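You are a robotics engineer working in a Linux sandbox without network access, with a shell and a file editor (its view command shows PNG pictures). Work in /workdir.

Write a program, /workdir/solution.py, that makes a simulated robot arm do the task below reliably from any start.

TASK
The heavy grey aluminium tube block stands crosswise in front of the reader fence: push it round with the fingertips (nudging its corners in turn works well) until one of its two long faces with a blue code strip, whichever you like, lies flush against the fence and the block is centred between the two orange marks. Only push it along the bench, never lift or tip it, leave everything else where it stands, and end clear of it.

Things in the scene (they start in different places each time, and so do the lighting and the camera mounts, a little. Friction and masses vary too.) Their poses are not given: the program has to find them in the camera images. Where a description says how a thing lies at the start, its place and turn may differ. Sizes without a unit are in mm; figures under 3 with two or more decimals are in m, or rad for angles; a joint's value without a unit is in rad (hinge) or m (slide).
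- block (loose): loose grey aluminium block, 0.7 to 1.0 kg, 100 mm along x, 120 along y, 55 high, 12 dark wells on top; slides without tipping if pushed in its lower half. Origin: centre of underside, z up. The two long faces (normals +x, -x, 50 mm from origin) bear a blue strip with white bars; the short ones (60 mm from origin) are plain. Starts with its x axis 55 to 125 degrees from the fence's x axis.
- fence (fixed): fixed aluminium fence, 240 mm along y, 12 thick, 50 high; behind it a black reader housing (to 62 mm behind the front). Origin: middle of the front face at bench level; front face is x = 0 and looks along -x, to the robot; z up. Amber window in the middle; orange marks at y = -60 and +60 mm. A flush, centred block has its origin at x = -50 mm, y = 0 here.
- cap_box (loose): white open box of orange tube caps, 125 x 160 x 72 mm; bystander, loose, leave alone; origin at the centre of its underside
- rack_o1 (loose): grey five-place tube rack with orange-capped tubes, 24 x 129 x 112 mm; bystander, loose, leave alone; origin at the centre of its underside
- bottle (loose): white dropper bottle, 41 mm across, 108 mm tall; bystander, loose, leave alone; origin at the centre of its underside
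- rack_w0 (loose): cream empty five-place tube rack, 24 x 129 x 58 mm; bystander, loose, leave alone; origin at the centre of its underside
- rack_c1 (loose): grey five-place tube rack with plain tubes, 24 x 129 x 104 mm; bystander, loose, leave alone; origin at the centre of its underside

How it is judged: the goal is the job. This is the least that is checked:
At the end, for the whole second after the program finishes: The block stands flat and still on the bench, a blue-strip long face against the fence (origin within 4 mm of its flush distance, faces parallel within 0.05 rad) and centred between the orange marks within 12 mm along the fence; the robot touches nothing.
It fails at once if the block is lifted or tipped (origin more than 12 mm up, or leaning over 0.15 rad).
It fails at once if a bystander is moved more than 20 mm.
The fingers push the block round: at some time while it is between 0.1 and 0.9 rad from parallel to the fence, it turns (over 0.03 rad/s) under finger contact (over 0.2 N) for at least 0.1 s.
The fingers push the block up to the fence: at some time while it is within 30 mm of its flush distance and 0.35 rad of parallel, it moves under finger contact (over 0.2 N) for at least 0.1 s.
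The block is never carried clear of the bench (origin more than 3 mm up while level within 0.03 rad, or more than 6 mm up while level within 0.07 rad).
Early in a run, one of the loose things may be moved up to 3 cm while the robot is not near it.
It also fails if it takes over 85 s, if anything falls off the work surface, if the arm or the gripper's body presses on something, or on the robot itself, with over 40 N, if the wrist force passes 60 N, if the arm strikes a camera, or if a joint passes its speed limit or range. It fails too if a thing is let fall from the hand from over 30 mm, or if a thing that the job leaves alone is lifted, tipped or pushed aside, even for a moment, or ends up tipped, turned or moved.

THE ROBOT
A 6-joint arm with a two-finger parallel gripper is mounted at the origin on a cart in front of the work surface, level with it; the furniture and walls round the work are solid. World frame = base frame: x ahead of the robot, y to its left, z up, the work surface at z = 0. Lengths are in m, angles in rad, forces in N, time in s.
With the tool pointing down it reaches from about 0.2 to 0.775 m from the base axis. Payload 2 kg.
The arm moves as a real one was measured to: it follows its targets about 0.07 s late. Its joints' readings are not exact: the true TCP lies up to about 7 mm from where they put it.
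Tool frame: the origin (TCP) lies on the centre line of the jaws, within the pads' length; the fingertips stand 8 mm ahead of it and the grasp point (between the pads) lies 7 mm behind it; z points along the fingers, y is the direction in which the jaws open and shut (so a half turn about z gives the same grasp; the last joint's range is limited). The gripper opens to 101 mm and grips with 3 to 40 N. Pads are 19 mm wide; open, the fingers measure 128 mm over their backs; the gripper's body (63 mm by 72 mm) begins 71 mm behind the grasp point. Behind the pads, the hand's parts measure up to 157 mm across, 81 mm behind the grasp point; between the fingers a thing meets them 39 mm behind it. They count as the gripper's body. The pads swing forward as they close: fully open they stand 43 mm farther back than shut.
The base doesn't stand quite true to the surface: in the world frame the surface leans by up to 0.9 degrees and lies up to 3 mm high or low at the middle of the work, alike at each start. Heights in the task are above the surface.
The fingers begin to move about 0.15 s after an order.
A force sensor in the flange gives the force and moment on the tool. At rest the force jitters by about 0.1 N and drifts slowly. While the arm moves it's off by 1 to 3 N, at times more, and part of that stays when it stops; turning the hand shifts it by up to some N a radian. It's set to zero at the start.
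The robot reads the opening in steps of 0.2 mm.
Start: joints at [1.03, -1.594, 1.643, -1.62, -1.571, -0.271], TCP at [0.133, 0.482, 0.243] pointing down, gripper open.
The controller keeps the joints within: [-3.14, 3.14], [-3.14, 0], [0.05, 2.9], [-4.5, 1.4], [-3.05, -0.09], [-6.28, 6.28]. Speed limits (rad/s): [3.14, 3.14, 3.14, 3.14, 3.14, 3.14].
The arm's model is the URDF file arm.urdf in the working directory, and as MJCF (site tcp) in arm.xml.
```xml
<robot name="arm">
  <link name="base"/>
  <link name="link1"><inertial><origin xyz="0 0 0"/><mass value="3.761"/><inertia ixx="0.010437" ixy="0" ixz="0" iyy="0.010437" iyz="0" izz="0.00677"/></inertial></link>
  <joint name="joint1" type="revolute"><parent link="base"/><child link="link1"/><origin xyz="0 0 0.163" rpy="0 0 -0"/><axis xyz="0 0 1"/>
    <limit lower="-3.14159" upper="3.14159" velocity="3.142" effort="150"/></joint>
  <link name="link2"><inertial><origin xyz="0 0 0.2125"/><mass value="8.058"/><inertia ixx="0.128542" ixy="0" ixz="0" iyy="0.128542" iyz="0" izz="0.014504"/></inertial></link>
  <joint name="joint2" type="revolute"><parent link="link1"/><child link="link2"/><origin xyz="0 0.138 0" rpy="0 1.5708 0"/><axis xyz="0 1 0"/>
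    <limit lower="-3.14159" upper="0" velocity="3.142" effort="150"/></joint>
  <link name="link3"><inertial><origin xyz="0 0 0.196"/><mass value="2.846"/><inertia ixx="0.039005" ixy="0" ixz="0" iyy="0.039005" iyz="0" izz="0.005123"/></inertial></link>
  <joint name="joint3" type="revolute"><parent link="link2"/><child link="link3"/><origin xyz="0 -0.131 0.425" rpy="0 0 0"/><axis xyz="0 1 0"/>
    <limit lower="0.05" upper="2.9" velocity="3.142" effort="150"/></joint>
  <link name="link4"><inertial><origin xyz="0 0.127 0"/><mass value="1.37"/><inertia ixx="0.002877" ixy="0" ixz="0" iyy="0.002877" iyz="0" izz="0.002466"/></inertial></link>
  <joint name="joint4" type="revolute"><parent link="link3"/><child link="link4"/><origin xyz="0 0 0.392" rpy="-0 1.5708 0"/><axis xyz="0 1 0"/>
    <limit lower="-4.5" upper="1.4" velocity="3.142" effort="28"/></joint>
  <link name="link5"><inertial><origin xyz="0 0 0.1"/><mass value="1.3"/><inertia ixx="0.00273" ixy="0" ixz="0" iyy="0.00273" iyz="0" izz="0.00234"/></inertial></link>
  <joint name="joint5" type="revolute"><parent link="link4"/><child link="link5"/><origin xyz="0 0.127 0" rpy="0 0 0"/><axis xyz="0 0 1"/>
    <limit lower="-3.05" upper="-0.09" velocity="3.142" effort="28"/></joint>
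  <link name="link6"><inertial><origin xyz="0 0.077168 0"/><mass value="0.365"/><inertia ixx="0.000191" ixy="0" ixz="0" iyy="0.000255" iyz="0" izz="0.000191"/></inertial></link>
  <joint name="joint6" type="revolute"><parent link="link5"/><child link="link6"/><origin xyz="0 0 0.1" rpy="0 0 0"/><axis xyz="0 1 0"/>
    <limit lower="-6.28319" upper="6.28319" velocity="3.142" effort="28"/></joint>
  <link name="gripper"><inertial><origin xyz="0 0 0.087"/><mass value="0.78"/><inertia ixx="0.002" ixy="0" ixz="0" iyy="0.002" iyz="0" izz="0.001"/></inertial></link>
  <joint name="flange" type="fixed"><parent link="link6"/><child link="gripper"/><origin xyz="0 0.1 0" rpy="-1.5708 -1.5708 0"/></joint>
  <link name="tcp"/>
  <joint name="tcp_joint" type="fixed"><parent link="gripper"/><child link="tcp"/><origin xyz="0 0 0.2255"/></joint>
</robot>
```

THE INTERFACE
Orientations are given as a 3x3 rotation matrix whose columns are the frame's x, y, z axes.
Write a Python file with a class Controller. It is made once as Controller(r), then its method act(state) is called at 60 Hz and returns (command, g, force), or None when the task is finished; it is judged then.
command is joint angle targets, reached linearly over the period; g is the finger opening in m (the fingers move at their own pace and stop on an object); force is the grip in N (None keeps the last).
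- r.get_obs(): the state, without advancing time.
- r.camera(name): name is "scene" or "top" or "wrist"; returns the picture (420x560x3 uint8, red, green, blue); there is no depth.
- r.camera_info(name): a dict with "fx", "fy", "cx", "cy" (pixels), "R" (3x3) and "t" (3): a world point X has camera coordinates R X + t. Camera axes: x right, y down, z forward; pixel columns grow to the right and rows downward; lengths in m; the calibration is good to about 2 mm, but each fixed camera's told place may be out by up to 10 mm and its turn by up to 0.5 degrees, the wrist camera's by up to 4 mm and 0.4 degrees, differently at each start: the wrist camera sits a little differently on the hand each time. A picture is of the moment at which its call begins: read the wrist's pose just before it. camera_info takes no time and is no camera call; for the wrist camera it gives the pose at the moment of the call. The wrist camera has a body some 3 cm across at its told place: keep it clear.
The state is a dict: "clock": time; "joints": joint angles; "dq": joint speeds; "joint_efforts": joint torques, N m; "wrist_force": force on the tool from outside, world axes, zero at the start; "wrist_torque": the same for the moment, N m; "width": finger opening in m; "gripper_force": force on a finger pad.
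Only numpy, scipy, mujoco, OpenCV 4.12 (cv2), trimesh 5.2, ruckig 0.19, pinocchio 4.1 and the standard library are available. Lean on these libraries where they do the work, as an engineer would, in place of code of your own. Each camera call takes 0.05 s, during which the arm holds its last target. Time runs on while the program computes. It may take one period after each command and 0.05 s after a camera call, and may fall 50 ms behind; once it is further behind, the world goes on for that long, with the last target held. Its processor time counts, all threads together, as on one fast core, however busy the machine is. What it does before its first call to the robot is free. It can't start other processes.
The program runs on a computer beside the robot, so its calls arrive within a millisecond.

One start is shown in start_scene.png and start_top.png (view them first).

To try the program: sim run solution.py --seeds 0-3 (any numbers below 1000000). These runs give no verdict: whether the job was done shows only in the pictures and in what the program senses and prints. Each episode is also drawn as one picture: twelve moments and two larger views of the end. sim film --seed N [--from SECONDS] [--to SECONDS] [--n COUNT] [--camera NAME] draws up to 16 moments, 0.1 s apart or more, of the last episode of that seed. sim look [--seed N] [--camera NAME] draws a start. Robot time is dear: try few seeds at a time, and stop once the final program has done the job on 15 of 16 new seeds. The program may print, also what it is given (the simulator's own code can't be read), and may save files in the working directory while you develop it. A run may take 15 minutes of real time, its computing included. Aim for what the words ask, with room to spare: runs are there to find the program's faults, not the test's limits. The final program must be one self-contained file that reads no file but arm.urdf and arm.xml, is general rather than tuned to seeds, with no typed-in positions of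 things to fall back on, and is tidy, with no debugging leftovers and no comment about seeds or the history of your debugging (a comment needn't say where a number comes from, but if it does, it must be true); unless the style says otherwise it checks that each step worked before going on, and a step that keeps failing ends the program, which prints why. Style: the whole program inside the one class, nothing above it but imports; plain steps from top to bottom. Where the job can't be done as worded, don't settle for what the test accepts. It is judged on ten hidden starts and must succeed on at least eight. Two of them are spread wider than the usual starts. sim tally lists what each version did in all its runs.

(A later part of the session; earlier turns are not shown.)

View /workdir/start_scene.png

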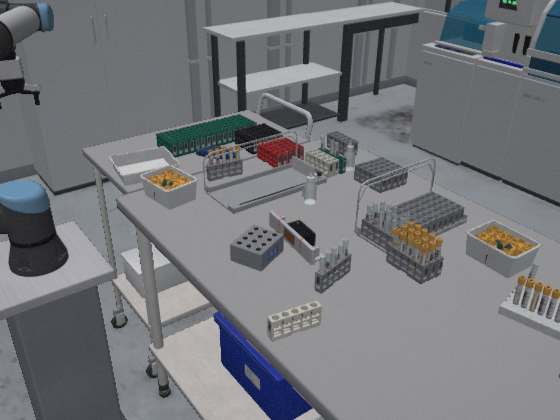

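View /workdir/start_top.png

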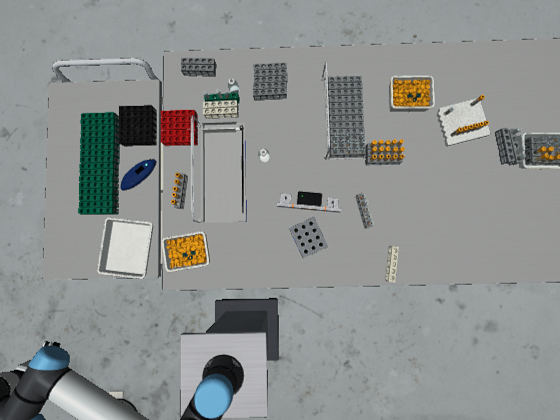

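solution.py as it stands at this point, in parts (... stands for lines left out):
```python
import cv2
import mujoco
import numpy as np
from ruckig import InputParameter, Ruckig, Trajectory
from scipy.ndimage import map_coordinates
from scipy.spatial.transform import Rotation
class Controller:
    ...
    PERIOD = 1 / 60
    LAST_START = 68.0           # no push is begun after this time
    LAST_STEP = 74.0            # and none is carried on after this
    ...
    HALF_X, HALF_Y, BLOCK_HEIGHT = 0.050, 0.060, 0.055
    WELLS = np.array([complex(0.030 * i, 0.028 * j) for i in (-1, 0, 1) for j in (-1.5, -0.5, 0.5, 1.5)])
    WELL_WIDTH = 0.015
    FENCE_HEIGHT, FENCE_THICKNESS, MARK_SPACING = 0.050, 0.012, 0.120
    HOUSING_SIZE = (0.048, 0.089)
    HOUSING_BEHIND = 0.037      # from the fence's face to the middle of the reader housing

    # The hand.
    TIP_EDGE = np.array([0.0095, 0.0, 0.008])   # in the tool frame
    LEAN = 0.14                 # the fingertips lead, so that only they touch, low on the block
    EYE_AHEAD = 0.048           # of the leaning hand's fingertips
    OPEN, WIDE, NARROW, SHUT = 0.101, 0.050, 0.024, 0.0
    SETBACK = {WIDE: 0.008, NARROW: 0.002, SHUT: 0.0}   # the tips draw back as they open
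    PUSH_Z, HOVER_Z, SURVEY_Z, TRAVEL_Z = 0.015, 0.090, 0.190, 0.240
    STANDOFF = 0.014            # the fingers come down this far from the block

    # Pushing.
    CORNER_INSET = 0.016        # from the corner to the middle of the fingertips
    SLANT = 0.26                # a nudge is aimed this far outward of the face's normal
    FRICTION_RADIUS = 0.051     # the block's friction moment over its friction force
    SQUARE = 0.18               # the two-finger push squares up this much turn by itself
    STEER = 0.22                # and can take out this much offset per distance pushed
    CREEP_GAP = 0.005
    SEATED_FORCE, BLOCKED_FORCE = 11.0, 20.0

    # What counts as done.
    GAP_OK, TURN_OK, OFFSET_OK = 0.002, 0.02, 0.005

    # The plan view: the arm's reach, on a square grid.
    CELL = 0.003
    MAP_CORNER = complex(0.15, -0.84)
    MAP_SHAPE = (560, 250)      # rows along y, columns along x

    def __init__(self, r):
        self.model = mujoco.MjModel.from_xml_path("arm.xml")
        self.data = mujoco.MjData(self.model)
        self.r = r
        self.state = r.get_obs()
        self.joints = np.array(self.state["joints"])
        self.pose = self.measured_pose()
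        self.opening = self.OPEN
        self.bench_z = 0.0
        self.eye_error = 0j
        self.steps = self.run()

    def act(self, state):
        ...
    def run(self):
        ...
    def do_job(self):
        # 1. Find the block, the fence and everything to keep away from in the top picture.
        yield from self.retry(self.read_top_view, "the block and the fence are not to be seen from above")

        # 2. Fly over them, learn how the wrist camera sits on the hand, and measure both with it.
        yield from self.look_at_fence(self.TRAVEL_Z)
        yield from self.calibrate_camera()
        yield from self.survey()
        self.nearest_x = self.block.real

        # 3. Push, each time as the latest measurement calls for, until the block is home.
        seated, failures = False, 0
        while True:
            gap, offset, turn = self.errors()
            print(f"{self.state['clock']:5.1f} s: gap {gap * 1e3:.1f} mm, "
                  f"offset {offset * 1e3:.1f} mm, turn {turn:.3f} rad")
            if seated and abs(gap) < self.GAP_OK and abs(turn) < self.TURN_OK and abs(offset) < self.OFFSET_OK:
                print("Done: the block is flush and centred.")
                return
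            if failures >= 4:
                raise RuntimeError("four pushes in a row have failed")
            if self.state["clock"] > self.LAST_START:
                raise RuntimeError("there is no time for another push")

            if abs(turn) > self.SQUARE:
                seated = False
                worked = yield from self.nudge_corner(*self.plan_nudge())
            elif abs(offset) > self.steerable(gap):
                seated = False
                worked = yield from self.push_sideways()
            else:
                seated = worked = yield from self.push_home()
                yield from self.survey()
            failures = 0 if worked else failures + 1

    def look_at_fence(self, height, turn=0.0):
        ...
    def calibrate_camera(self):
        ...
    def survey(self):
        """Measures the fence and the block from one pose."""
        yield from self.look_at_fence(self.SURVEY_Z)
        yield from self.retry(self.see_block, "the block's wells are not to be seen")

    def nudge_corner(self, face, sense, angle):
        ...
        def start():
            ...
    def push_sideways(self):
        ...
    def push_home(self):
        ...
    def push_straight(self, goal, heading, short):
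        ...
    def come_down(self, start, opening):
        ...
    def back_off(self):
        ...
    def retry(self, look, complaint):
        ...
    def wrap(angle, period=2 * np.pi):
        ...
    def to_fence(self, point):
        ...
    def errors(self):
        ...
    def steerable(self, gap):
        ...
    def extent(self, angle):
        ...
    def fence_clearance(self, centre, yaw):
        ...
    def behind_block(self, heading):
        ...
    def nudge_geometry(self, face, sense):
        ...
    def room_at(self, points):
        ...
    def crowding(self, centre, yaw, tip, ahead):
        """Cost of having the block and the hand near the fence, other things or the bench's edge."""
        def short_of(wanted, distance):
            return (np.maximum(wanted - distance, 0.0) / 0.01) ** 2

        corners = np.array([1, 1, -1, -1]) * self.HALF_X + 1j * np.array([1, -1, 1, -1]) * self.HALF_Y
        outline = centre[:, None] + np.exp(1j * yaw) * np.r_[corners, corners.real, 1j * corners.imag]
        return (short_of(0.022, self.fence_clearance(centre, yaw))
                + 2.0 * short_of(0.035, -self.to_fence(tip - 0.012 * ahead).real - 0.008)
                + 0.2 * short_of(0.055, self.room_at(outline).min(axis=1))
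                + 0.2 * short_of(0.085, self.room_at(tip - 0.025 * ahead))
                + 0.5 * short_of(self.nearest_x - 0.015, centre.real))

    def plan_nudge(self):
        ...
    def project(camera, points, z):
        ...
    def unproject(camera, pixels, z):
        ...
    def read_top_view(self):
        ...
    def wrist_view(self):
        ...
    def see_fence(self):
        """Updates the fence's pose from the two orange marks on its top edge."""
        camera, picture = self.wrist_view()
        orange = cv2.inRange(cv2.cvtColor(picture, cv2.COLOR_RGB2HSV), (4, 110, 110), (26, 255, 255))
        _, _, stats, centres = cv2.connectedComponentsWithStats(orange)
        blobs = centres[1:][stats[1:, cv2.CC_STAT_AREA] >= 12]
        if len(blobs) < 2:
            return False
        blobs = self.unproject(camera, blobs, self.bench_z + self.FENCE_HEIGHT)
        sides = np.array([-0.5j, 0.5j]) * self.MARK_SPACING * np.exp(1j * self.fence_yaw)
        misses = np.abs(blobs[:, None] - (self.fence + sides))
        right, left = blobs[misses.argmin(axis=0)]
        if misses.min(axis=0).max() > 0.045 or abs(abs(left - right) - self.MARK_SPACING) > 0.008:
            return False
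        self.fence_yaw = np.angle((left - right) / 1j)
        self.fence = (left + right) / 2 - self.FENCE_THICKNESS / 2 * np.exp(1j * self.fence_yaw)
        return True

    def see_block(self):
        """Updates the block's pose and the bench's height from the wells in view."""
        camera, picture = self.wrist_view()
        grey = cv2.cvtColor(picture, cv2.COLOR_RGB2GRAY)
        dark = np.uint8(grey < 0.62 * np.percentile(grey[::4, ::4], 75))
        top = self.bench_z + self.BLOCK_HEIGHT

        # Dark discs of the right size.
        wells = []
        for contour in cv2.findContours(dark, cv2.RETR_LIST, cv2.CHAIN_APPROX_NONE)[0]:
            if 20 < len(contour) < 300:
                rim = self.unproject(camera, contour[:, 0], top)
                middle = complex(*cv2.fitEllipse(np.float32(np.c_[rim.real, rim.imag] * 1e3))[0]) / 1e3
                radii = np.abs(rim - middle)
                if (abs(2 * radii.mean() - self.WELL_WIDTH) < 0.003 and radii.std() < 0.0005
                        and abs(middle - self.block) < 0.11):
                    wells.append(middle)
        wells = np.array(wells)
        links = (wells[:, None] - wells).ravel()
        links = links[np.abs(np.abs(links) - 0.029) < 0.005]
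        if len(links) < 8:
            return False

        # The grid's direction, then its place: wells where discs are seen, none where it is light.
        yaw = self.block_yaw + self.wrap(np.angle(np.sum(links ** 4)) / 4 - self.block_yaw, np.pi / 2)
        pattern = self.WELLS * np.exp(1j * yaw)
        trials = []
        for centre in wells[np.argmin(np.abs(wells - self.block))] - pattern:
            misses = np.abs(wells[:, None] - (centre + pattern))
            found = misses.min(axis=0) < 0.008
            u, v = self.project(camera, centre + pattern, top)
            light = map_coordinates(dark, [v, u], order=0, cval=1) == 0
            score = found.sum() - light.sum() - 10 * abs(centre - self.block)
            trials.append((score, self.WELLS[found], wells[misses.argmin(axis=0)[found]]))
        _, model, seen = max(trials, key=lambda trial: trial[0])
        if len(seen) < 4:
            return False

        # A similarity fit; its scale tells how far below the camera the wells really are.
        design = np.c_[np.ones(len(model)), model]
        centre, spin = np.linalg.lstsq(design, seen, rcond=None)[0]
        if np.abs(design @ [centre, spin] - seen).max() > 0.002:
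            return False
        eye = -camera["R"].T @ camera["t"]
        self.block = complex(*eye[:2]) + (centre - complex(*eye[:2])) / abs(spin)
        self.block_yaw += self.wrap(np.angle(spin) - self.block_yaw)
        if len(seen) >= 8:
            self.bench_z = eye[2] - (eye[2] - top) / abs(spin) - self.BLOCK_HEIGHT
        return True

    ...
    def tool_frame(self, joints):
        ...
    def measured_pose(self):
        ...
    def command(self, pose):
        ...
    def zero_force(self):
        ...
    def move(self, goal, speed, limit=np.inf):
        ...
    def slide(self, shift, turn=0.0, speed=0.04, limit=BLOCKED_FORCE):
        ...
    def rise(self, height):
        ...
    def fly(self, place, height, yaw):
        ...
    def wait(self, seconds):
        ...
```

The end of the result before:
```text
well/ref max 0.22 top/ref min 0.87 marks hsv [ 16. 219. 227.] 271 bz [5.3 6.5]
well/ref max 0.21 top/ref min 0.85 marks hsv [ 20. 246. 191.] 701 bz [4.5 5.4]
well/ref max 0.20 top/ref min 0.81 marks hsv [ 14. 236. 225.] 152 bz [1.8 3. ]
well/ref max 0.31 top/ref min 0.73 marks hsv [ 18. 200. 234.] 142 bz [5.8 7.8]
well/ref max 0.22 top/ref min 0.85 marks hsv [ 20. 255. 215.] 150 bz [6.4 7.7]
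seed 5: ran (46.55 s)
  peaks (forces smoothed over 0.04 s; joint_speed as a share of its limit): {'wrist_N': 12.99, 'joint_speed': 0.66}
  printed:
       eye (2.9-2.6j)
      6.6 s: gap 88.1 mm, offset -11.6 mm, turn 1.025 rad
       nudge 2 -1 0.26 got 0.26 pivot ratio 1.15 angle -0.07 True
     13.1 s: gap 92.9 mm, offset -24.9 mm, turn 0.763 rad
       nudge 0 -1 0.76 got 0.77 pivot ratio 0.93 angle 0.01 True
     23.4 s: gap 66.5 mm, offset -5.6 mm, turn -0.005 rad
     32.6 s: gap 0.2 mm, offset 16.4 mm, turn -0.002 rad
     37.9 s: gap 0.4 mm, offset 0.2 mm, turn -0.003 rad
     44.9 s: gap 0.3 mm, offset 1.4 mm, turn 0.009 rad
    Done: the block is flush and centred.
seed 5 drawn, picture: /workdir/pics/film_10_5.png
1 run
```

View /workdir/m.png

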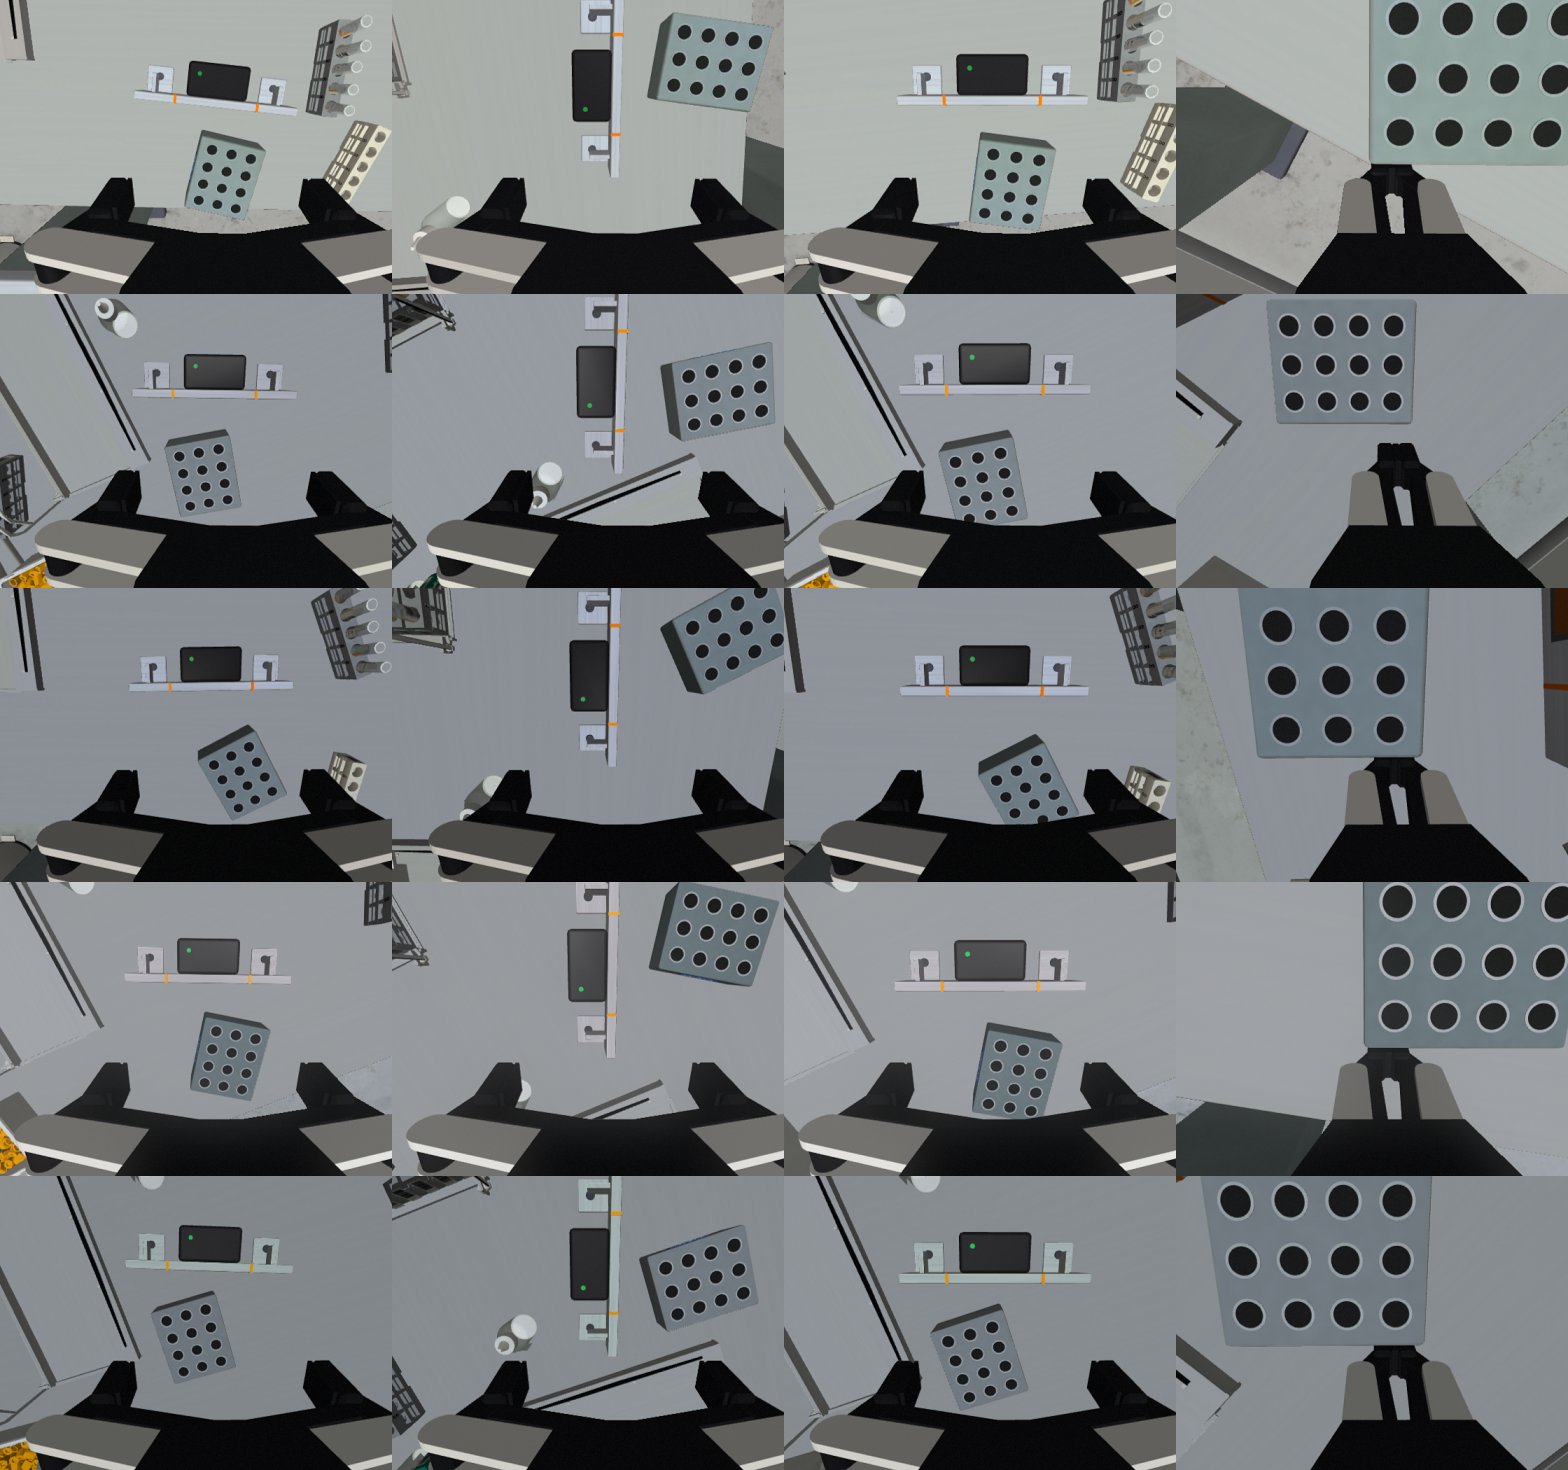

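```bash
cd /workdir; python3 - <<'E'
s=open('solution.py').read()
def rep(a,b):
    global s
    assert s.count(a)==1,(s.count(a),a)
    s=s.replace(a,b)
rep('''        """Measures the fence and the block from one pose."""
        yield from self.look_at_fence(self.SURVEY_Z)
        yield from self.retry(self.see_block, "the block's wells are not to be seen")
''','''        """Measures the fence and the block, from one pose unless the hand hides the block."""
        yield from self.look_at_fence(self.SURVEY_Z)
        if not self.see_block():
            above = self.block - self.EYE_AHEAD * np.exp(1j * self.fence_yaw)
            yield from self.fly(above, self.SURVEY_Z, self.fence_yaw)
            yield from self.retry(self.see_block, "the block's wells are not to be seen")
''')
rep("(4, 110, 110), (26, 255, 255)","(4, 100, 100), (32, 255, 255)")
rep("grey < 0.62 *","grey < 0.56 *")
rep('''        self.bench_z = 0.0
        self.eye_error = 0j
''','''        self.force_zero = np.zeros(3)
        self.bench_z = 0.0
        self.eye_error = 0j                     # told minus true place of the wrist camera, hand frame
        self.block = self.block_yaw = None
        self.fence = self.fence_yaw = None
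        self.room = None                        # plan view of the distance to things to be left alone
        self.first_block_x = None
''')
rep("self.nearest_x = self.block.real","self.first_block_x = self.block.real")
rep("self.nearest_x - 0.015","self.first_block_x - 0.012")
rep('''"""Cost of having the block and the hand near the fence, other things or the bench's edge."""''',
'''"""Cost of having the block or the hand near the fence or other things.

        Bringing the block towards the robot costs too: that is where the bench ends.
        """''')
rep("# The plan view: the arm's reach, on a square grid.","# The plan view: what the arm can reach ahead of it, on a square grid.")
rep("    EYE_AHEAD = 0.048           # of the leaning hand's fingertips","    EYE_AHEAD = 0.048           # the wrist camera's lead over the fingertips, with that lean")
rep("    CREEP_GAP = 0.005\n","    CREEP_GAP = 0.005           # the last stretch to the fence is covered slowly, by feel\n")
open('solution.py','w').write(s)
E
sed -i 's/nearest_x/first_block_x/' dev/t2.py
cat > dev/t4.py <<'E'
import sys;sys.path.insert(0,'.')
import pickle,glob,numpy as np
from solution import Controller
rng=np.random.default_rng(0);n=bad=miss=0
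class R:
    def get_obs(s):return s.p[1]
    def camera_info(s,n):return s.p[2]
    def camera(s,n):return s.p[3]
for f in sorted(glob.glob('dev/log_*')):
    P,L,S=pickle.load(open(f,'rb'))
    for p in P[4:]:
        s=min(S,key=lambda s:abs(s[0]-p[1]['clock']))
        if abs(s[0]-p[1]['clock'])>.01:continue
        r=R();r.p=p;c=Controller(r)
        for k in range(6):
            c.block=s[2]+.042*np.exp(6.28j*rng.random());c.block_yaw=s[3]+rng.uniform(-.5,.5);c.bench_z=s[4]+rng.uniform(-.008,.008);n+=1
            if not c.see_block():miss+=1
            elif abs(c.block-s[2])>.008 or abs(c.block_yaw-s[3])>.02:bad+=1;print(s[0],s[5][2],c.block-s[2])
print(n,'trials; wrong',bad,'missed',miss)
E
python3 dev/t4.py; python3 dev/t2.py | grep -E "FAIL| n |side|fence|room"; cat solution.py
```

```text
978 trials; wrong 0 missed 0
      room min 0.080 (31) mean 0.152 max 0.229 (142)
         n min 1.000 (0) mean 2.070 max 4.000 (27)
      side min 0.000 (0) mean 0.090 max 1.000 (12)
  tipfence min 0.032 (65) mean 0.068 max 0.151 (125)
blockfence min 0.015 (18) mean 0.032 max 0.060 (28)
   tiproom min 0.034 (198) mean 0.103 max 0.182 (118)
import cv2
import mujoco
import numpy as np
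from ruckig import InputParameter, Ruckig, Trajectory
from scipy.ndimage import map_coordinates
from scipy.spatial.transform import Rotation


class Controller:
    """Turns the block with corner nudges, then pushes it home against the fence.

    Points and directions in the bench plane are complex numbers x + iy. The hand's pose is
    (x, y, z, yaw, lean) of the front edge of the shut fingertips; it pushes along its yaw,
    with the wrist camera above the block, and looks again after every short step.
    """

    PERIOD = 1 / 60
    LAST_START = 68.0           # no push is begun after this time
    LAST_STEP = 74.0            # and none is carried on after this

    # The block and the fence.
    HALF_X, HALF_Y, BLOCK_HEIGHT = 0.050, 0.060, 0.055
    WELLS = np.array([complex(0.030 * i, 0.028 * j) for i in (-1, 0, 1) for j in (-1.5, -0.5, 0.5, 1.5)])
    WELL_WIDTH = 0.015
    FENCE_HEIGHT, FENCE_THICKNESS, MARK_SPACING = 0.050, 0.012, 0.120
    HOUSING_SIZE = (0.048, 0.089)
    HOUSING_BEHIND = 0.037      # from the fence's face to the middle of the reader housing

    # The hand.
    TIP_EDGE = np.array([0.0095, 0.0, 0.008])   # in the tool frame
    LEAN = 0.14                 # the fingertips lead, so that only they touch, low on the block
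    EYE_AHEAD = 0.048           # the wrist camera's lead over the fingertips, with that lean
    OPEN, WIDE, NARROW, SHUT = 0.101, 0.050, 0.024, 0.0
    SETBACK = {WIDE: 0.008, NARROW: 0.002, SHUT: 0.0}   # the tips draw back as they open
    PUSH_Z, HOVER_Z, SURVEY_Z, TRAVEL_Z = 0.015, 0.090, 0.190, 0.240
    STANDOFF = 0.014            # the fingers come down this far from the block

    # Pushing.
    CORNER_INSET = 0.016        # from the corner to the middle of the fingertips
    SLANT = 0.26                # a nudge is aimed this far outward of the face's normal
    FRICTION_RADIUS = 0.051     # the block's friction moment over its friction force
    SQUARE = 0.18               # the two-finger push squares up this much turn by itself
    STEER = 0.22                # and can take out this much offset per distance pushed
    CREEP_GAP = 0.005           # the last stretch to the fence is covered slowly, by feel
    SEATED_FORCE, BLOCKED_FORCE = 11.0, 20.0

    # What counts as done.
    GAP_OK, TURN_OK, OFFSET_OK = 0.002, 0.02, 0.005

    # The plan view: what the arm can reach ahead of it, on a square grid.
    CELL = 0.003
    MAP_CORNER = complex(0.15, -0.84)
    MAP_SHAPE = (560, 250)      # rows along y, columns along x

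    def __init__(self, r):
        self.model = mujoco.MjModel.from_xml_path("arm.xml")
        self.data = mujoco.MjData(self.model)
        self.r = r
        self.state = r.get_obs()
        self.joints = np.array(self.state["joints"])
        self.pose = self.measured_pose()
        self.opening = self.OPEN
        self.force_zero = np.zeros(3)
        self.bench_z = 0.0
        self.eye_error = 0j                     # told minus true place of the wrist camera, hand frame
        self.block = self.block_yaw = None
        self.fence = self.fence_yaw = None
        self.room = None                        # plan view of the distance to things to be left alone
        self.first_block_x = None
        self.steps = self.run()

    def act(self, state):
        self.state = state
        try:
            next(self.steps)
        except StopIteration:
            return None
        return self.joints, self.opening, 20.0

    # ------------------------------------------------------------------ the job

    def run(self):
        try:
            yield from self.do_job()
        except RuntimeError as reason:
            print(f"Giving up at {self.state['clock']:.1f} s: {reason}")
            yield from self.rise(self.SURVEY_Z)
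        yield from self.wait(0.3)

    def do_job(self):
        # 1. Find the block, the fence and everything to keep away from in the top picture.
        yield from self.retry(self.read_top_view, "the block and the fence are not to be seen from above")

        # 2. Fly over them, learn how the wrist camera sits on the hand, and measure both with it.
        yield from self.look_at_fence(self.TRAVEL_Z)
        yield from self.calibrate_camera()
        yield from self.survey()
        self.first_block_x = self.block.real

        # 3. Push, each time as the latest measurement calls for, until the block is home.
        seated, failures = False, 0
        while True:
            gap, offset, turn = self.errors()
            print(f"{self.state['clock']:5.1f} s: gap {gap * 1e3:.1f} mm, "
                  f"offset {offset * 1e3:.1f} mm, turn {turn:.3f} rad")
            if seated and abs(gap) < self.GAP_OK and abs(turn) < self.TURN_OK and abs(offset) < self.OFFSET_OK:
                print("Done: the block is flush and centred.")
                return
            if failures >= 4:
                raise RuntimeError("four pushes in a row have failed")
            if self.state["clock"] > self.LAST_START:
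                raise RuntimeError("there is no time for another push")

            if abs(turn) > self.SQUARE:
                seated = False
                worked = yield from self.nudge_corner(*self.plan_nudge())
            elif abs(offset) > self.steerable(gap):
                seated = False
                worked = yield from self.push_sideways()
            else:
                seated = worked = yield from self.push_home()
                yield from self.survey()
            failures = 0 if worked else failures + 1

    def look_at_fence(self, height, turn=0.0):
        """Measures the fence from just behind its face, where only the top of each mark shows."""
        self.opening = self.OPEN
        eye = self.fence + 0.025 * np.exp(1j * self.fence_yaw)
        yaw = self.fence_yaw + turn
        yield from self.fly(eye - self.EYE_AHEAD * np.exp(1j * yaw), height, yaw)
        yield from self.retry(self.see_fence, "the fence's orange marks are not to be seen")

    def calibrate_camera(self):
        """The fence is fixed: if it seems to shift as the hand turns, that is the camera's error."""
        places, headings = [], []
        for turn in (-np.pi / 2, 0.0):
            yield from self.look_at_fence(self.SURVEY_Z, turn)
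            places.append(self.fence)
            headings.append(np.exp(1j * self.pose[3]))
        self.eye_error = (places[1] - places[0]) / (headings[1] - headings[0])
        if abs(self.eye_error) > 0.015:
            raise RuntimeError("two views of the fence disagree")

    def survey(self):
        """Measures the fence and the block, from one pose unless the hand hides the block."""
        yield from self.look_at_fence(self.SURVEY_Z)
        if not self.see_block():
            above = self.block - self.EYE_AHEAD * np.exp(1j * self.fence_yaw)
            yield from self.fly(above, self.SURVEY_Z, self.fence_yaw)
            yield from self.retry(self.see_block, "the block's wells are not to be seen")

    def nudge_corner(self, face, sense, angle):
        """Turns the block by sense * angle, with the shut fingertips at one end of a face."""
        contact, pivot = self.nudge_geometry(face, sense)
        normal = 1j ** face

        def start():
            spin = np.exp(1j * self.block_yaw)
            return self.block + (contact - self.STANDOFF * normal) * spin, self.block_yaw + face * np.pi / 2

        if not (yield from self.come_down(start, self.SHUT)):
            return False
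        first_yaw, first_clearance = self.block_yaw, self.fence_clearance(self.block, self.block_yaw)
        free = yield from self.slide(self.STANDOFF * np.exp(1j * self.pose[3]))
        for _ in range(int(angle / 0.05) + 6):
            left = angle - sense * (self.block_yaw - first_yaw)
            cramped = self.fence_clearance(self.block, self.block_yaw) < min(0.005, first_clearance - 0.003)
            if not free or left < 0.03 or cramped or self.state["clock"] > self.LAST_STEP:
                break
            # Swing the hand about the pivot, and bring it back to its place on the face.
            spin = np.exp(1j * self.block_yaw)
            swing = sense * min(left, 0.11)
            hand = self.measured_pose()
            tip = complex(*hand[:2])
            slip = (((tip - self.block) / spin - contact) / normal).imag
            shift = (tip - self.block - pivot * spin) * (np.exp(1j * swing) - 1)
            shift -= 1j * normal * spin * np.clip(0.5 * slip, -0.004, 0.004)
            askew = self.wrap(hand[3] - self.block_yaw - face * np.pi / 2)
            free = yield from self.slide(shift, swing - 0.7 * askew)
            if not self.see_block():
                break
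        yield from self.back_off()
        return sense * (self.block_yaw - first_yaw) > min(0.5 * angle, 0.15)

    def push_sideways(self):
        """Pushes the block along the fence until it is between the marks."""
        gap, offset, _ = self.errors()
        heading = self.fence_yaw - np.sign(offset) * np.pi / 2
        goal = self.fence - (self.HALF_X + max(gap, 0.0)) * np.exp(1j * self.fence_yaw)
        if not (yield from self.come_down(lambda: self.behind_block(heading), self.NARROW)):
            return False
        arrived = yield from self.push_straight(goal, heading, 0.0)
        yield from self.back_off()
        return arrived

    def push_home(self):
        """Pushes the block up to the fence, then creeps on until the fence is felt."""
        ahead = np.exp(1j * self.fence_yaw)
        if not (yield from self.come_down(lambda: self.behind_block(self.fence_yaw), self.WIDE)):
            return False
        felt = False
        if (yield from self.push_straight(self.fence - self.HALF_X * ahead, self.fence_yaw, self.CREEP_GAP)):
            self.zero_force()
            felt = not (yield from self.slide(0.022 * ahead, speed=0.004, limit=self.SEATED_FORCE))
        yield from self.back_off()
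        return felt

    def push_straight(self, goal, heading, short):
        """Steers the block on both fingertips to a given distance short of the goal."""
        ahead = np.exp(1j * heading)
        free = yield from self.slide((self.STANDOFF - short) * ahead)
        for _ in range(30):
            if not free or not self.see_block() or self.state["clock"] > self.LAST_STEP:
                break
            to_go = (goal - self.block) / ahead
            left = to_go.real - short
            if left < 0.001:
                return True
            step = min(left, 0.012)
            sideways = step * np.clip(to_go.imag / max(left - 0.012, 0.012), -0.35, 0.35)
            off_centre = ((complex(*self.pose[:2]) - self.block) / ahead).imag
            sideways = np.clip(sideways, min(0.0, -0.015 - off_centre), max(0.0, 0.015 - off_centre))
            free = yield from self.slide(complex(step, sideways) * ahead, speed=0.03 if left > 0.012 else 0.015)
        return False

    def come_down(self, start, opening):
        """Lowers the fingers at start(), having checked from above that the block is where it was."""
        self.opening = opening
        place, yaw = start()
        yield from self.fly(place, self.HOVER_Z, yaw)
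        if not self.see_block() or abs(start()[0] - place) > 0.010:
            print("The block is not where it was.")
            yield from self.survey()
            return False
        place, yaw = start()
        yield from self.fly(place, self.HOVER_Z, yaw)
        self.zero_force()
        low = self.pose.copy()
        low[2] = self.bench_z + self.PUSH_Z - self.SETBACK[opening]
        if not (yield from self.move(low, 0.09, self.SEATED_FORCE)):
            print("The fingers met something on the way down.")
            yield from self.rise(self.HOVER_Z)
            return False
        yield from self.wait(0.1)
        self.zero_force()
        return True

    def back_off(self):
        yield from self.slide(-0.008 * np.exp(1j * self.pose[3]), speed=0.06, limit=np.inf)
        yield from self.rise(self.HOVER_Z)
        if not self.see_block():
            yield from self.survey()

    def retry(self, look, complaint):
        for _ in range(4):
            if look():
                return
            yield from self.wait(0.3)
        raise RuntimeError(complaint)

    # ------------------------------------------------------------------ geometry and planning

    @staticmethod
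    def wrap(angle, period=2 * np.pi):
        return (angle + period / 2) % period - period / 2

    def to_fence(self, point):
        return (point - self.fence) * np.exp(-1j * self.fence_yaw)

    def errors(self):
        """The block's distance from flush, its offset along the fence and its turn from parallel."""
        centre = self.to_fence(self.block)
        return -centre.real - self.HALF_X, centre.imag, self.wrap(self.block_yaw - self.fence_yaw, np.pi)

    def steerable(self, gap):
        """The offset that may be left for the push home."""
        return 0.9 * self.OFFSET_OK + self.STEER * np.maximum(gap - 0.02, 0.0)

    def extent(self, angle):
        """How far the block reaches from its centre, at an angle to its x axis."""
        return self.HALF_X * np.abs(np.cos(angle)) + self.HALF_Y * np.abs(np.sin(angle))

    def fence_clearance(self, centre, yaw):
        return -self.to_fence(centre).real - self.extent(yaw - self.fence_yaw)

    def behind_block(self, heading):
        distance = self.extent(heading - self.block_yaw) + self.STANDOFF
        return self.block - distance * np.exp(1j * heading), heading

    def nudge_geometry(self, face, sense):
        """Contact point and pivot, in the block's frame, of a nudge along i ** face."""
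        depth, half_length = (self.HALF_Y, self.HALF_X) if face % 2 else (self.HALF_X, self.HALF_Y)
        contact = complex(-depth, -sense * (half_length - self.CORNER_INSET)) * 1j ** face
        force = np.exp(-1j * sense * self.SLANT) * 1j ** face
        lever = (np.conj(contact) * force).imag
        return contact, 1j * force * self.FRICTION_RADIUS ** 2 / lever

    def room_at(self, points):
        """Distance to the nearest thing to be left alone."""
        cells = (points - self.MAP_CORNER) / self.CELL
        return map_coordinates(self.room, [cells.imag, cells.real], order=1, mode="nearest")

    def crowding(self, centre, yaw, tip, ahead):
        """Cost of having the block or the hand near the fence or other things.

        Bringing the block towards the robot costs too: that is where the bench ends.
        """
        def short_of(wanted, distance):
            return (np.maximum(wanted - distance, 0.0) / 0.01) ** 2

        corners = np.array([1, 1, -1, -1]) * self.HALF_X + 1j * np.array([1, -1, 1, -1]) * self.HALF_Y
        outline = centre[:, None] + np.exp(1j * yaw) * np.r_[corners, corners.real, 1j * corners.imag]
        return (short_of(0.022, self.fence_clearance(centre, yaw))
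                + 2.0 * short_of(0.035, -self.to_fence(tip - 0.012 * ahead).real - 0.008)
                + 0.2 * short_of(0.055, self.room_at(outline).min(axis=1))
                + 0.2 * short_of(0.085, self.room_at(tip - 0.025 * ahead))
                + 0.5 * short_of(self.first_block_x - 0.012, centre.real))

    def plan_nudge(self):
        """Beam search over runs of corner nudges; returns the first of the cheapest run.

        Each nudge costs 1. The run has to end square, well placed for the push home.
        """
        best = (np.inf,)
        for sense in (1, -1):
            total = (sense * (self.fence_yaw - self.block_yaw)) % np.pi
            count = int(np.ceil(total / 0.14))
            swing = sense * total / count
            contacts, pivots = np.array([self.nudge_geometry(face, sense) for face in range(4)]).T
            centre, cost, runs = np.array([self.block]), np.array([0.5 * total]), np.full((1, 1), -1)
            for k in range(count):
                yaw = self.block_yaw + k * swing
                spin, turned = np.exp(1j * yaw), np.exp(1j * (yaw + swing))
                face = np.tile(np.arange(4), len(cost))
                centre, cost, runs = (np.repeat(a, 4, axis=0) for a in (centre, cost, runs))
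                landing = centre + (contacts[face] - self.STANDOFF * 1j ** face) * spin
                cost += (face != runs[:, -1]) * (1 + self.crowding(centre, yaw, landing, 1j ** face * spin))
                centre = centre + pivots[face] * (spin - turned)
                cost += self.crowding(centre, yaw + swing, centre + contacts[face] * turned, 1j ** face * turned)
                runs = np.c_[runs, face]
                keep = np.argsort(cost + 4 * np.abs(self.to_fence(centre).imag))[:500]
                centre, cost, runs = centre[keep], cost[keep], runs[keep]
            end = self.to_fence(centre)
            excess = np.abs(end.imag) - 0.7 * self.steerable(-end.real - self.HALF_X)
            inward = -1j * np.sign(end.imag) * np.exp(1j * self.fence_yaw)
            side_push = 1.5 + self.crowding(centre, self.fence_yaw, centre - 0.09 * inward, inward)
            cost += np.clip(excess / 0.008, 0.0, 1.0) * side_push + 15 * np.abs(end.imag)
            faces = runs[np.argmin(cost), 1:]
            length = np.argmax(np.r_[faces, -1] != faces[0])
            best = min(best, (cost.min(), int(faces[0]), sense, length * abs(swing)))
        return best[1:]

    # ------------------------------------------------------------------ seeing

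    @staticmethod
    def project(camera, points, z):
        """Pixel columns and rows of points in a level plane."""
        seen = np.stack([points.real, points.imag, np.full(points.shape, z)], axis=-1) @ camera["R"].T + camera["t"]
        return (camera["fx"] * seen[..., 0] / seen[..., 2] + camera["cx"],
                camera["fy"] * seen[..., 1] / seen[..., 2] + camera["cy"])

    @staticmethod
    def unproject(camera, pixels, z):
        """Points in a level plane seen at the given pixels."""
        eye = -camera["R"].T @ camera["t"]
        rays = np.c_[(pixels - [camera["cx"], camera["cy"]]) / [camera["fx"], camera["fy"]], np.ones(len(pixels))]
        rays = rays @ camera["R"]
        points = eye + rays * (z - eye[2]) / rays[:, 2:]
        return points[:, 0] + 1j * points[:, 1]

    def read_top_view(self):
        """Rough poses of the block and the fence, and the map of the free room round them."""
        camera, picture = self.r.camera_info("top"), self.r.camera("top")
        rows, columns = np.indices(self.MAP_SHAPE)
        grid = self.MAP_CORNER + self.CELL * (columns + 1j * rows)
        u, v = np.float32(self.project(camera, grid, self.BLOCK_HEIGHT))
        plan = cv2.remap(np.float32(picture), u, v, cv2.INTER_LINEAR, borderMode=cv2.BORDER_REPLICATE)
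        grey = plan.mean(axis=2)

        # The block: the best match to its pattern of wells.
        patch = self.CELL * (np.arange(-18, 19) + 1j * np.arange(-18, 19)[:, None])
        matches = []
        for yaw in np.arange(0, np.pi, np.pi / 36):
            distance = np.abs(patch[..., None] - self.WELLS * np.exp(1j * yaw)).min(axis=-1)
            template = np.float32(np.clip((distance - self.WELL_WIDTH / 2) / (2 * self.CELL), -0.5, 0.5))
            _, score, _, (column, row) = cv2.minMaxLoc(cv2.matchTemplate(grey, template, cv2.TM_CCOEFF_NORMED))
            matches.append((score, yaw, row + 18, column + 18))
        score, self.block_yaw, row, column = max(matches)
        self.block = grid[row, column]
        if score < 0.55:
            return False

        # The fence: the dark reader housing near the block.
        bench = np.median(plan[np.abs(grid - self.block) < 0.3], axis=0)
        dark = cv2.morphologyEx(np.uint8(grey < 0.68 * bench.mean()), cv2.MORPH_OPEN, np.ones((7, 7)))
        housings = []
        for contour in cv2.findContours(dark, cv2.RETR_EXTERNAL, cv2.CHAIN_APPROX_NONE)[0]:
            middle, size, angle = cv2.minAreaRect(contour)
            middle = self.MAP_CORNER + self.CELL * complex(*middle)
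            misfit = np.abs(np.sort(size) * self.CELL - self.HOUSING_SIZE).sum()
            if misfit < 0.035 and 0.07 < abs(middle - self.block) < 0.3:
                across = np.radians(angle) + (np.pi / 2 if size[0] > size[1] else 0.0)
                housings.append((misfit + 0.1 * abs(middle - self.block), across, middle))
        if not housings:
            return False
        _, across, middle = min(housings, key=lambda housing: housing[0])
        bearing = np.angle(middle - self.block)
        self.fence_yaw = bearing + self.wrap(across - bearing, np.pi)
        self.fence = middle - self.HOUSING_BEHIND * np.exp(1j * self.fence_yaw)

        # Other things: whatever stands out from the bench, apart from those two. Faint outlines
        # are ignored on the robot's side of the block, where they are the bench's edge and the floor.
        contrast = cv2.blur(np.abs(plan - bench).max(axis=2), (5, 5)) / bench.mean()
        outline = np.hypot(*np.gradient(cv2.GaussianBlur(grey, (0, 0), 1.2))) / bench.mean()
        things = (contrast > 0.17) | ((outline > 0.012) & (grid.real > self.block.real - self.HALF_X))
        local, at_fence = (grid - self.block) * np.exp(-1j * self.block_yaw), self.to_fence(grid)
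        things &= (np.abs(local.real) > self.HALF_X + 0.025) | (np.abs(local.imag) > self.HALF_Y + 0.025)
        things &= (np.abs(at_fence.real - 0.03) > 0.065) | (np.abs(at_fence.imag) > 0.145)
        self.room = self.CELL * cv2.distanceTransform(np.uint8(~things), cv2.DIST_L2, 5)
        return True

    def wrist_view(self):
        """The wrist camera's corrected calibration, and its picture."""
        self.state = self.r.get_obs()
        camera, picture = dict(self.r.camera_info("wrist")), self.r.camera("wrist")
        error = self.eye_error * np.exp(1j * self.pose[3])
        camera["t"] = camera["t"] + camera["R"] @ [error.real, error.imag, 0.0]
        return camera, picture

    def see_fence(self):
        """Updates the fence's pose from the two orange marks on its top edge."""
        camera, picture = self.wrist_view()
        orange = cv2.inRange(cv2.cvtColor(picture, cv2.COLOR_RGB2HSV), (4, 100, 100), (32, 255, 255))
        _, _, stats, centres = cv2.connectedComponentsWithStats(orange)
        blobs = centres[1:][stats[1:, cv2.CC_STAT_AREA] >= 12]
        if len(blobs) < 2:
            return False
        blobs = self.unproject(camera, blobs, self.bench_z + self.FENCE_HEIGHT)
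        sides = np.array([-0.5j, 0.5j]) * self.MARK_SPACING * np.exp(1j * self.fence_yaw)
        misses = np.abs(blobs[:, None] - (self.fence + sides))
        right, left = blobs[misses.argmin(axis=0)]
        if misses.min(axis=0).max() > 0.045 or abs(abs(left - right) - self.MARK_SPACING) > 0.008:
            return False
        self.fence_yaw = np.angle((left - right) / 1j)
        self.fence = (left + right) / 2 - self.FENCE_THICKNESS / 2 * np.exp(1j * self.fence_yaw)
        return True

    def see_block(self):
        """Updates the block's pose and the bench's height from the wells in view."""
        camera, picture = self.wrist_view()
        grey = cv2.cvtColor(picture, cv2.COLOR_RGB2GRAY)
        dark = np.uint8(grey < 0.56 * np.percentile(grey[::4, ::4], 75))
        top = self.bench_z + self.BLOCK_HEIGHT

        # Dark discs of the right size.
        wells = []
        for contour in cv2.findContours(dark, cv2.RETR_LIST, cv2.CHAIN_APPROX_NONE)[0]:
            if 20 < len(contour) < 300:
                rim = self.unproject(camera, contour[:, 0], top)
                middle = complex(*cv2.fitEllipse(np.float32(np.c_[rim.real, rim.imag] * 1e3))[0]) / 1e3
                radii = np.abs(rim - middle)
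                if (abs(2 * radii.mean() - self.WELL_WIDTH) < 0.003 and radii.std() < 0.0005
                        and abs(middle - self.block) < 0.11):
                    wells.append(middle)
        wells = np.array(wells)
        links = (wells[:, None] - wells).ravel()
        links = links[np.abs(np.abs(links) - 0.029) < 0.005]
        if len(links) < 8:
            return False

        # The grid's direction, then its place: wells where discs are seen, none where it is light.
        yaw = self.block_yaw + self.wrap(np.angle(np.sum(links ** 4)) / 4 - self.block_yaw, np.pi / 2)
        pattern = self.WELLS * np.exp(1j * yaw)
        trials = []
        for centre in wells[np.argmin(np.abs(wells - self.block))] - pattern:
            misses = np.abs(wells[:, None] - (centre + pattern))
            found = misses.min(axis=0) < 0.008
            u, v = self.project(camera, centre + pattern, top)
            light = map_coordinates(dark, [v, u], order=0, cval=1) == 0
            score = found.sum() - light.sum() - 10 * abs(centre - self.block)
            trials.append((score, self.WELLS[found], wells[misses.argmin(axis=0)[found]]))
        _, model, seen = max(trials, key=lambda trial: trial[0])
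        if len(seen) < 4:
            return False

        # A similarity fit; its scale tells how far below the camera the wells really are.
        design = np.c_[np.ones(len(model)), model]
        centre, spin = np.linalg.lstsq(design, seen, rcond=None)[0]
        if np.abs(design @ [centre, spin] - seen).max() > 0.002:
            return False
        eye = -camera["R"].T @ camera["t"]
        self.block = complex(*eye[:2]) + (centre - complex(*eye[:2])) / abs(spin)
        self.block_yaw += self.wrap(np.angle(spin) - self.block_yaw)
        if len(seen) >= 8:
            self.bench_z = eye[2] - (eye[2] - top) / abs(spin) - self.BLOCK_HEIGHT
        return True

    # ------------------------------------------------------------------ moving

    def tool_frame(self, joints):
        self.data.qpos[:] = joints
        mujoco.mj_kinematics(self.model, self.data)
        mujoco.mj_comPos(self.model, self.data)
        site = self.data.site("tcp")
        return site.xpos.copy(), site.xmat.reshape(3, 3).copy()

    def measured_pose(self):
        position, axes = self.tool_frame(self.state["joints"])
        return np.r_[position + axes @ self.TIP_EDGE, np.arctan2(axes[1, 0], axes[0, 0]), np.arcsin(axes[2, 0])]

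    def command(self, pose):
        """Sets the joint targets for a hand pose close to the last one."""
        wanted = Rotation.from_euler("ZYX", [pose[3], -pose[4], np.pi]).as_matrix()
        joints, jacobian = self.joints.copy(), np.zeros((6, 6))
        for _ in range(3):
            position, axes = self.tool_frame(joints)
            mujoco.mj_jacSite(self.model, self.data, jacobian[:3], jacobian[3:], self.model.site("tcp").id)
            error = np.r_[pose[:3] - wanted @ self.TIP_EDGE - position, Rotation.from_matrix(wanted @ axes.T).as_rotvec()]
            joints += np.linalg.solve(jacobian, error)
        low, high = self.model.jnt_range.T
        if np.any(joints < low) or np.any(joints > high) or np.abs(joints - self.joints).max() > 2.8 * self.PERIOD:
            raise RuntimeError("the arm cannot reach where it has to go")
        self.joints, self.pose = joints, pose

    def zero_force(self):
        self.force_zero = np.array(self.state["wrist_force"])

    def move(self, goal, speed, limit=np.inf):
        """Moves in a straight line; stops and returns False if the force passes the limit."""
        start, change = self.pose, goal - self.pose
        length = max(np.linalg.norm(change[:3]), 0.2 * np.abs(change[3:]).max(), 1e-6)
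        request, profile = InputParameter(1), Trajectory(1)
        request.target_position = [length]
        request.max_velocity, request.max_acceleration, request.max_jerk = [speed], [0.8], [12.0]
        Ruckig(1).calculate(request, profile)
        for tick in range(1, int(profile.duration / self.PERIOD) + 2):
            self.command(start + change * profile.at_time(tick * self.PERIOD)[0][0] / length)
            yield
            if np.linalg.norm(self.state["wrist_force"] - self.force_zero) > limit:
                return False
        return True

    def slide(self, shift, turn=0.0, speed=0.04, limit=BLOCKED_FORCE):
        return (yield from self.move(self.pose + [shift.real, shift.imag, 0.0, turn, 0.0], speed, limit))

    def rise(self, height):
        yield from self.move(self.pose + [0, 0, max(self.bench_z + height - self.pose[2], 0.0), 0, 0], 0.2)

    def fly(self, place, height, yaw):
        """Goes to a pose above the things on the bench, and waits for the arm and the fingers."""
        yaw = self.fence_yaw + self.wrap(yaw - self.fence_yaw)
        self.zero_force()
        goal = np.array([place.real, place.imag, self.bench_z + height, yaw, self.LEAN])
        if not (yield from self.move(goal, 0.35, 30.0)):
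            raise RuntimeError("the hand met something on its way")
        for _ in range(int(3.0 / self.PERIOD)):
            yield
            if np.abs(self.state["dq"]).max() < 0.02 and abs(self.state["width"] - self.opening) < 0.003:
                return
        raise RuntimeError("the arm or the fingers did not get to their place")

    def wait(self, seconds):
        for _ in range(round(seconds / self.PERIOD)):
            yield
```

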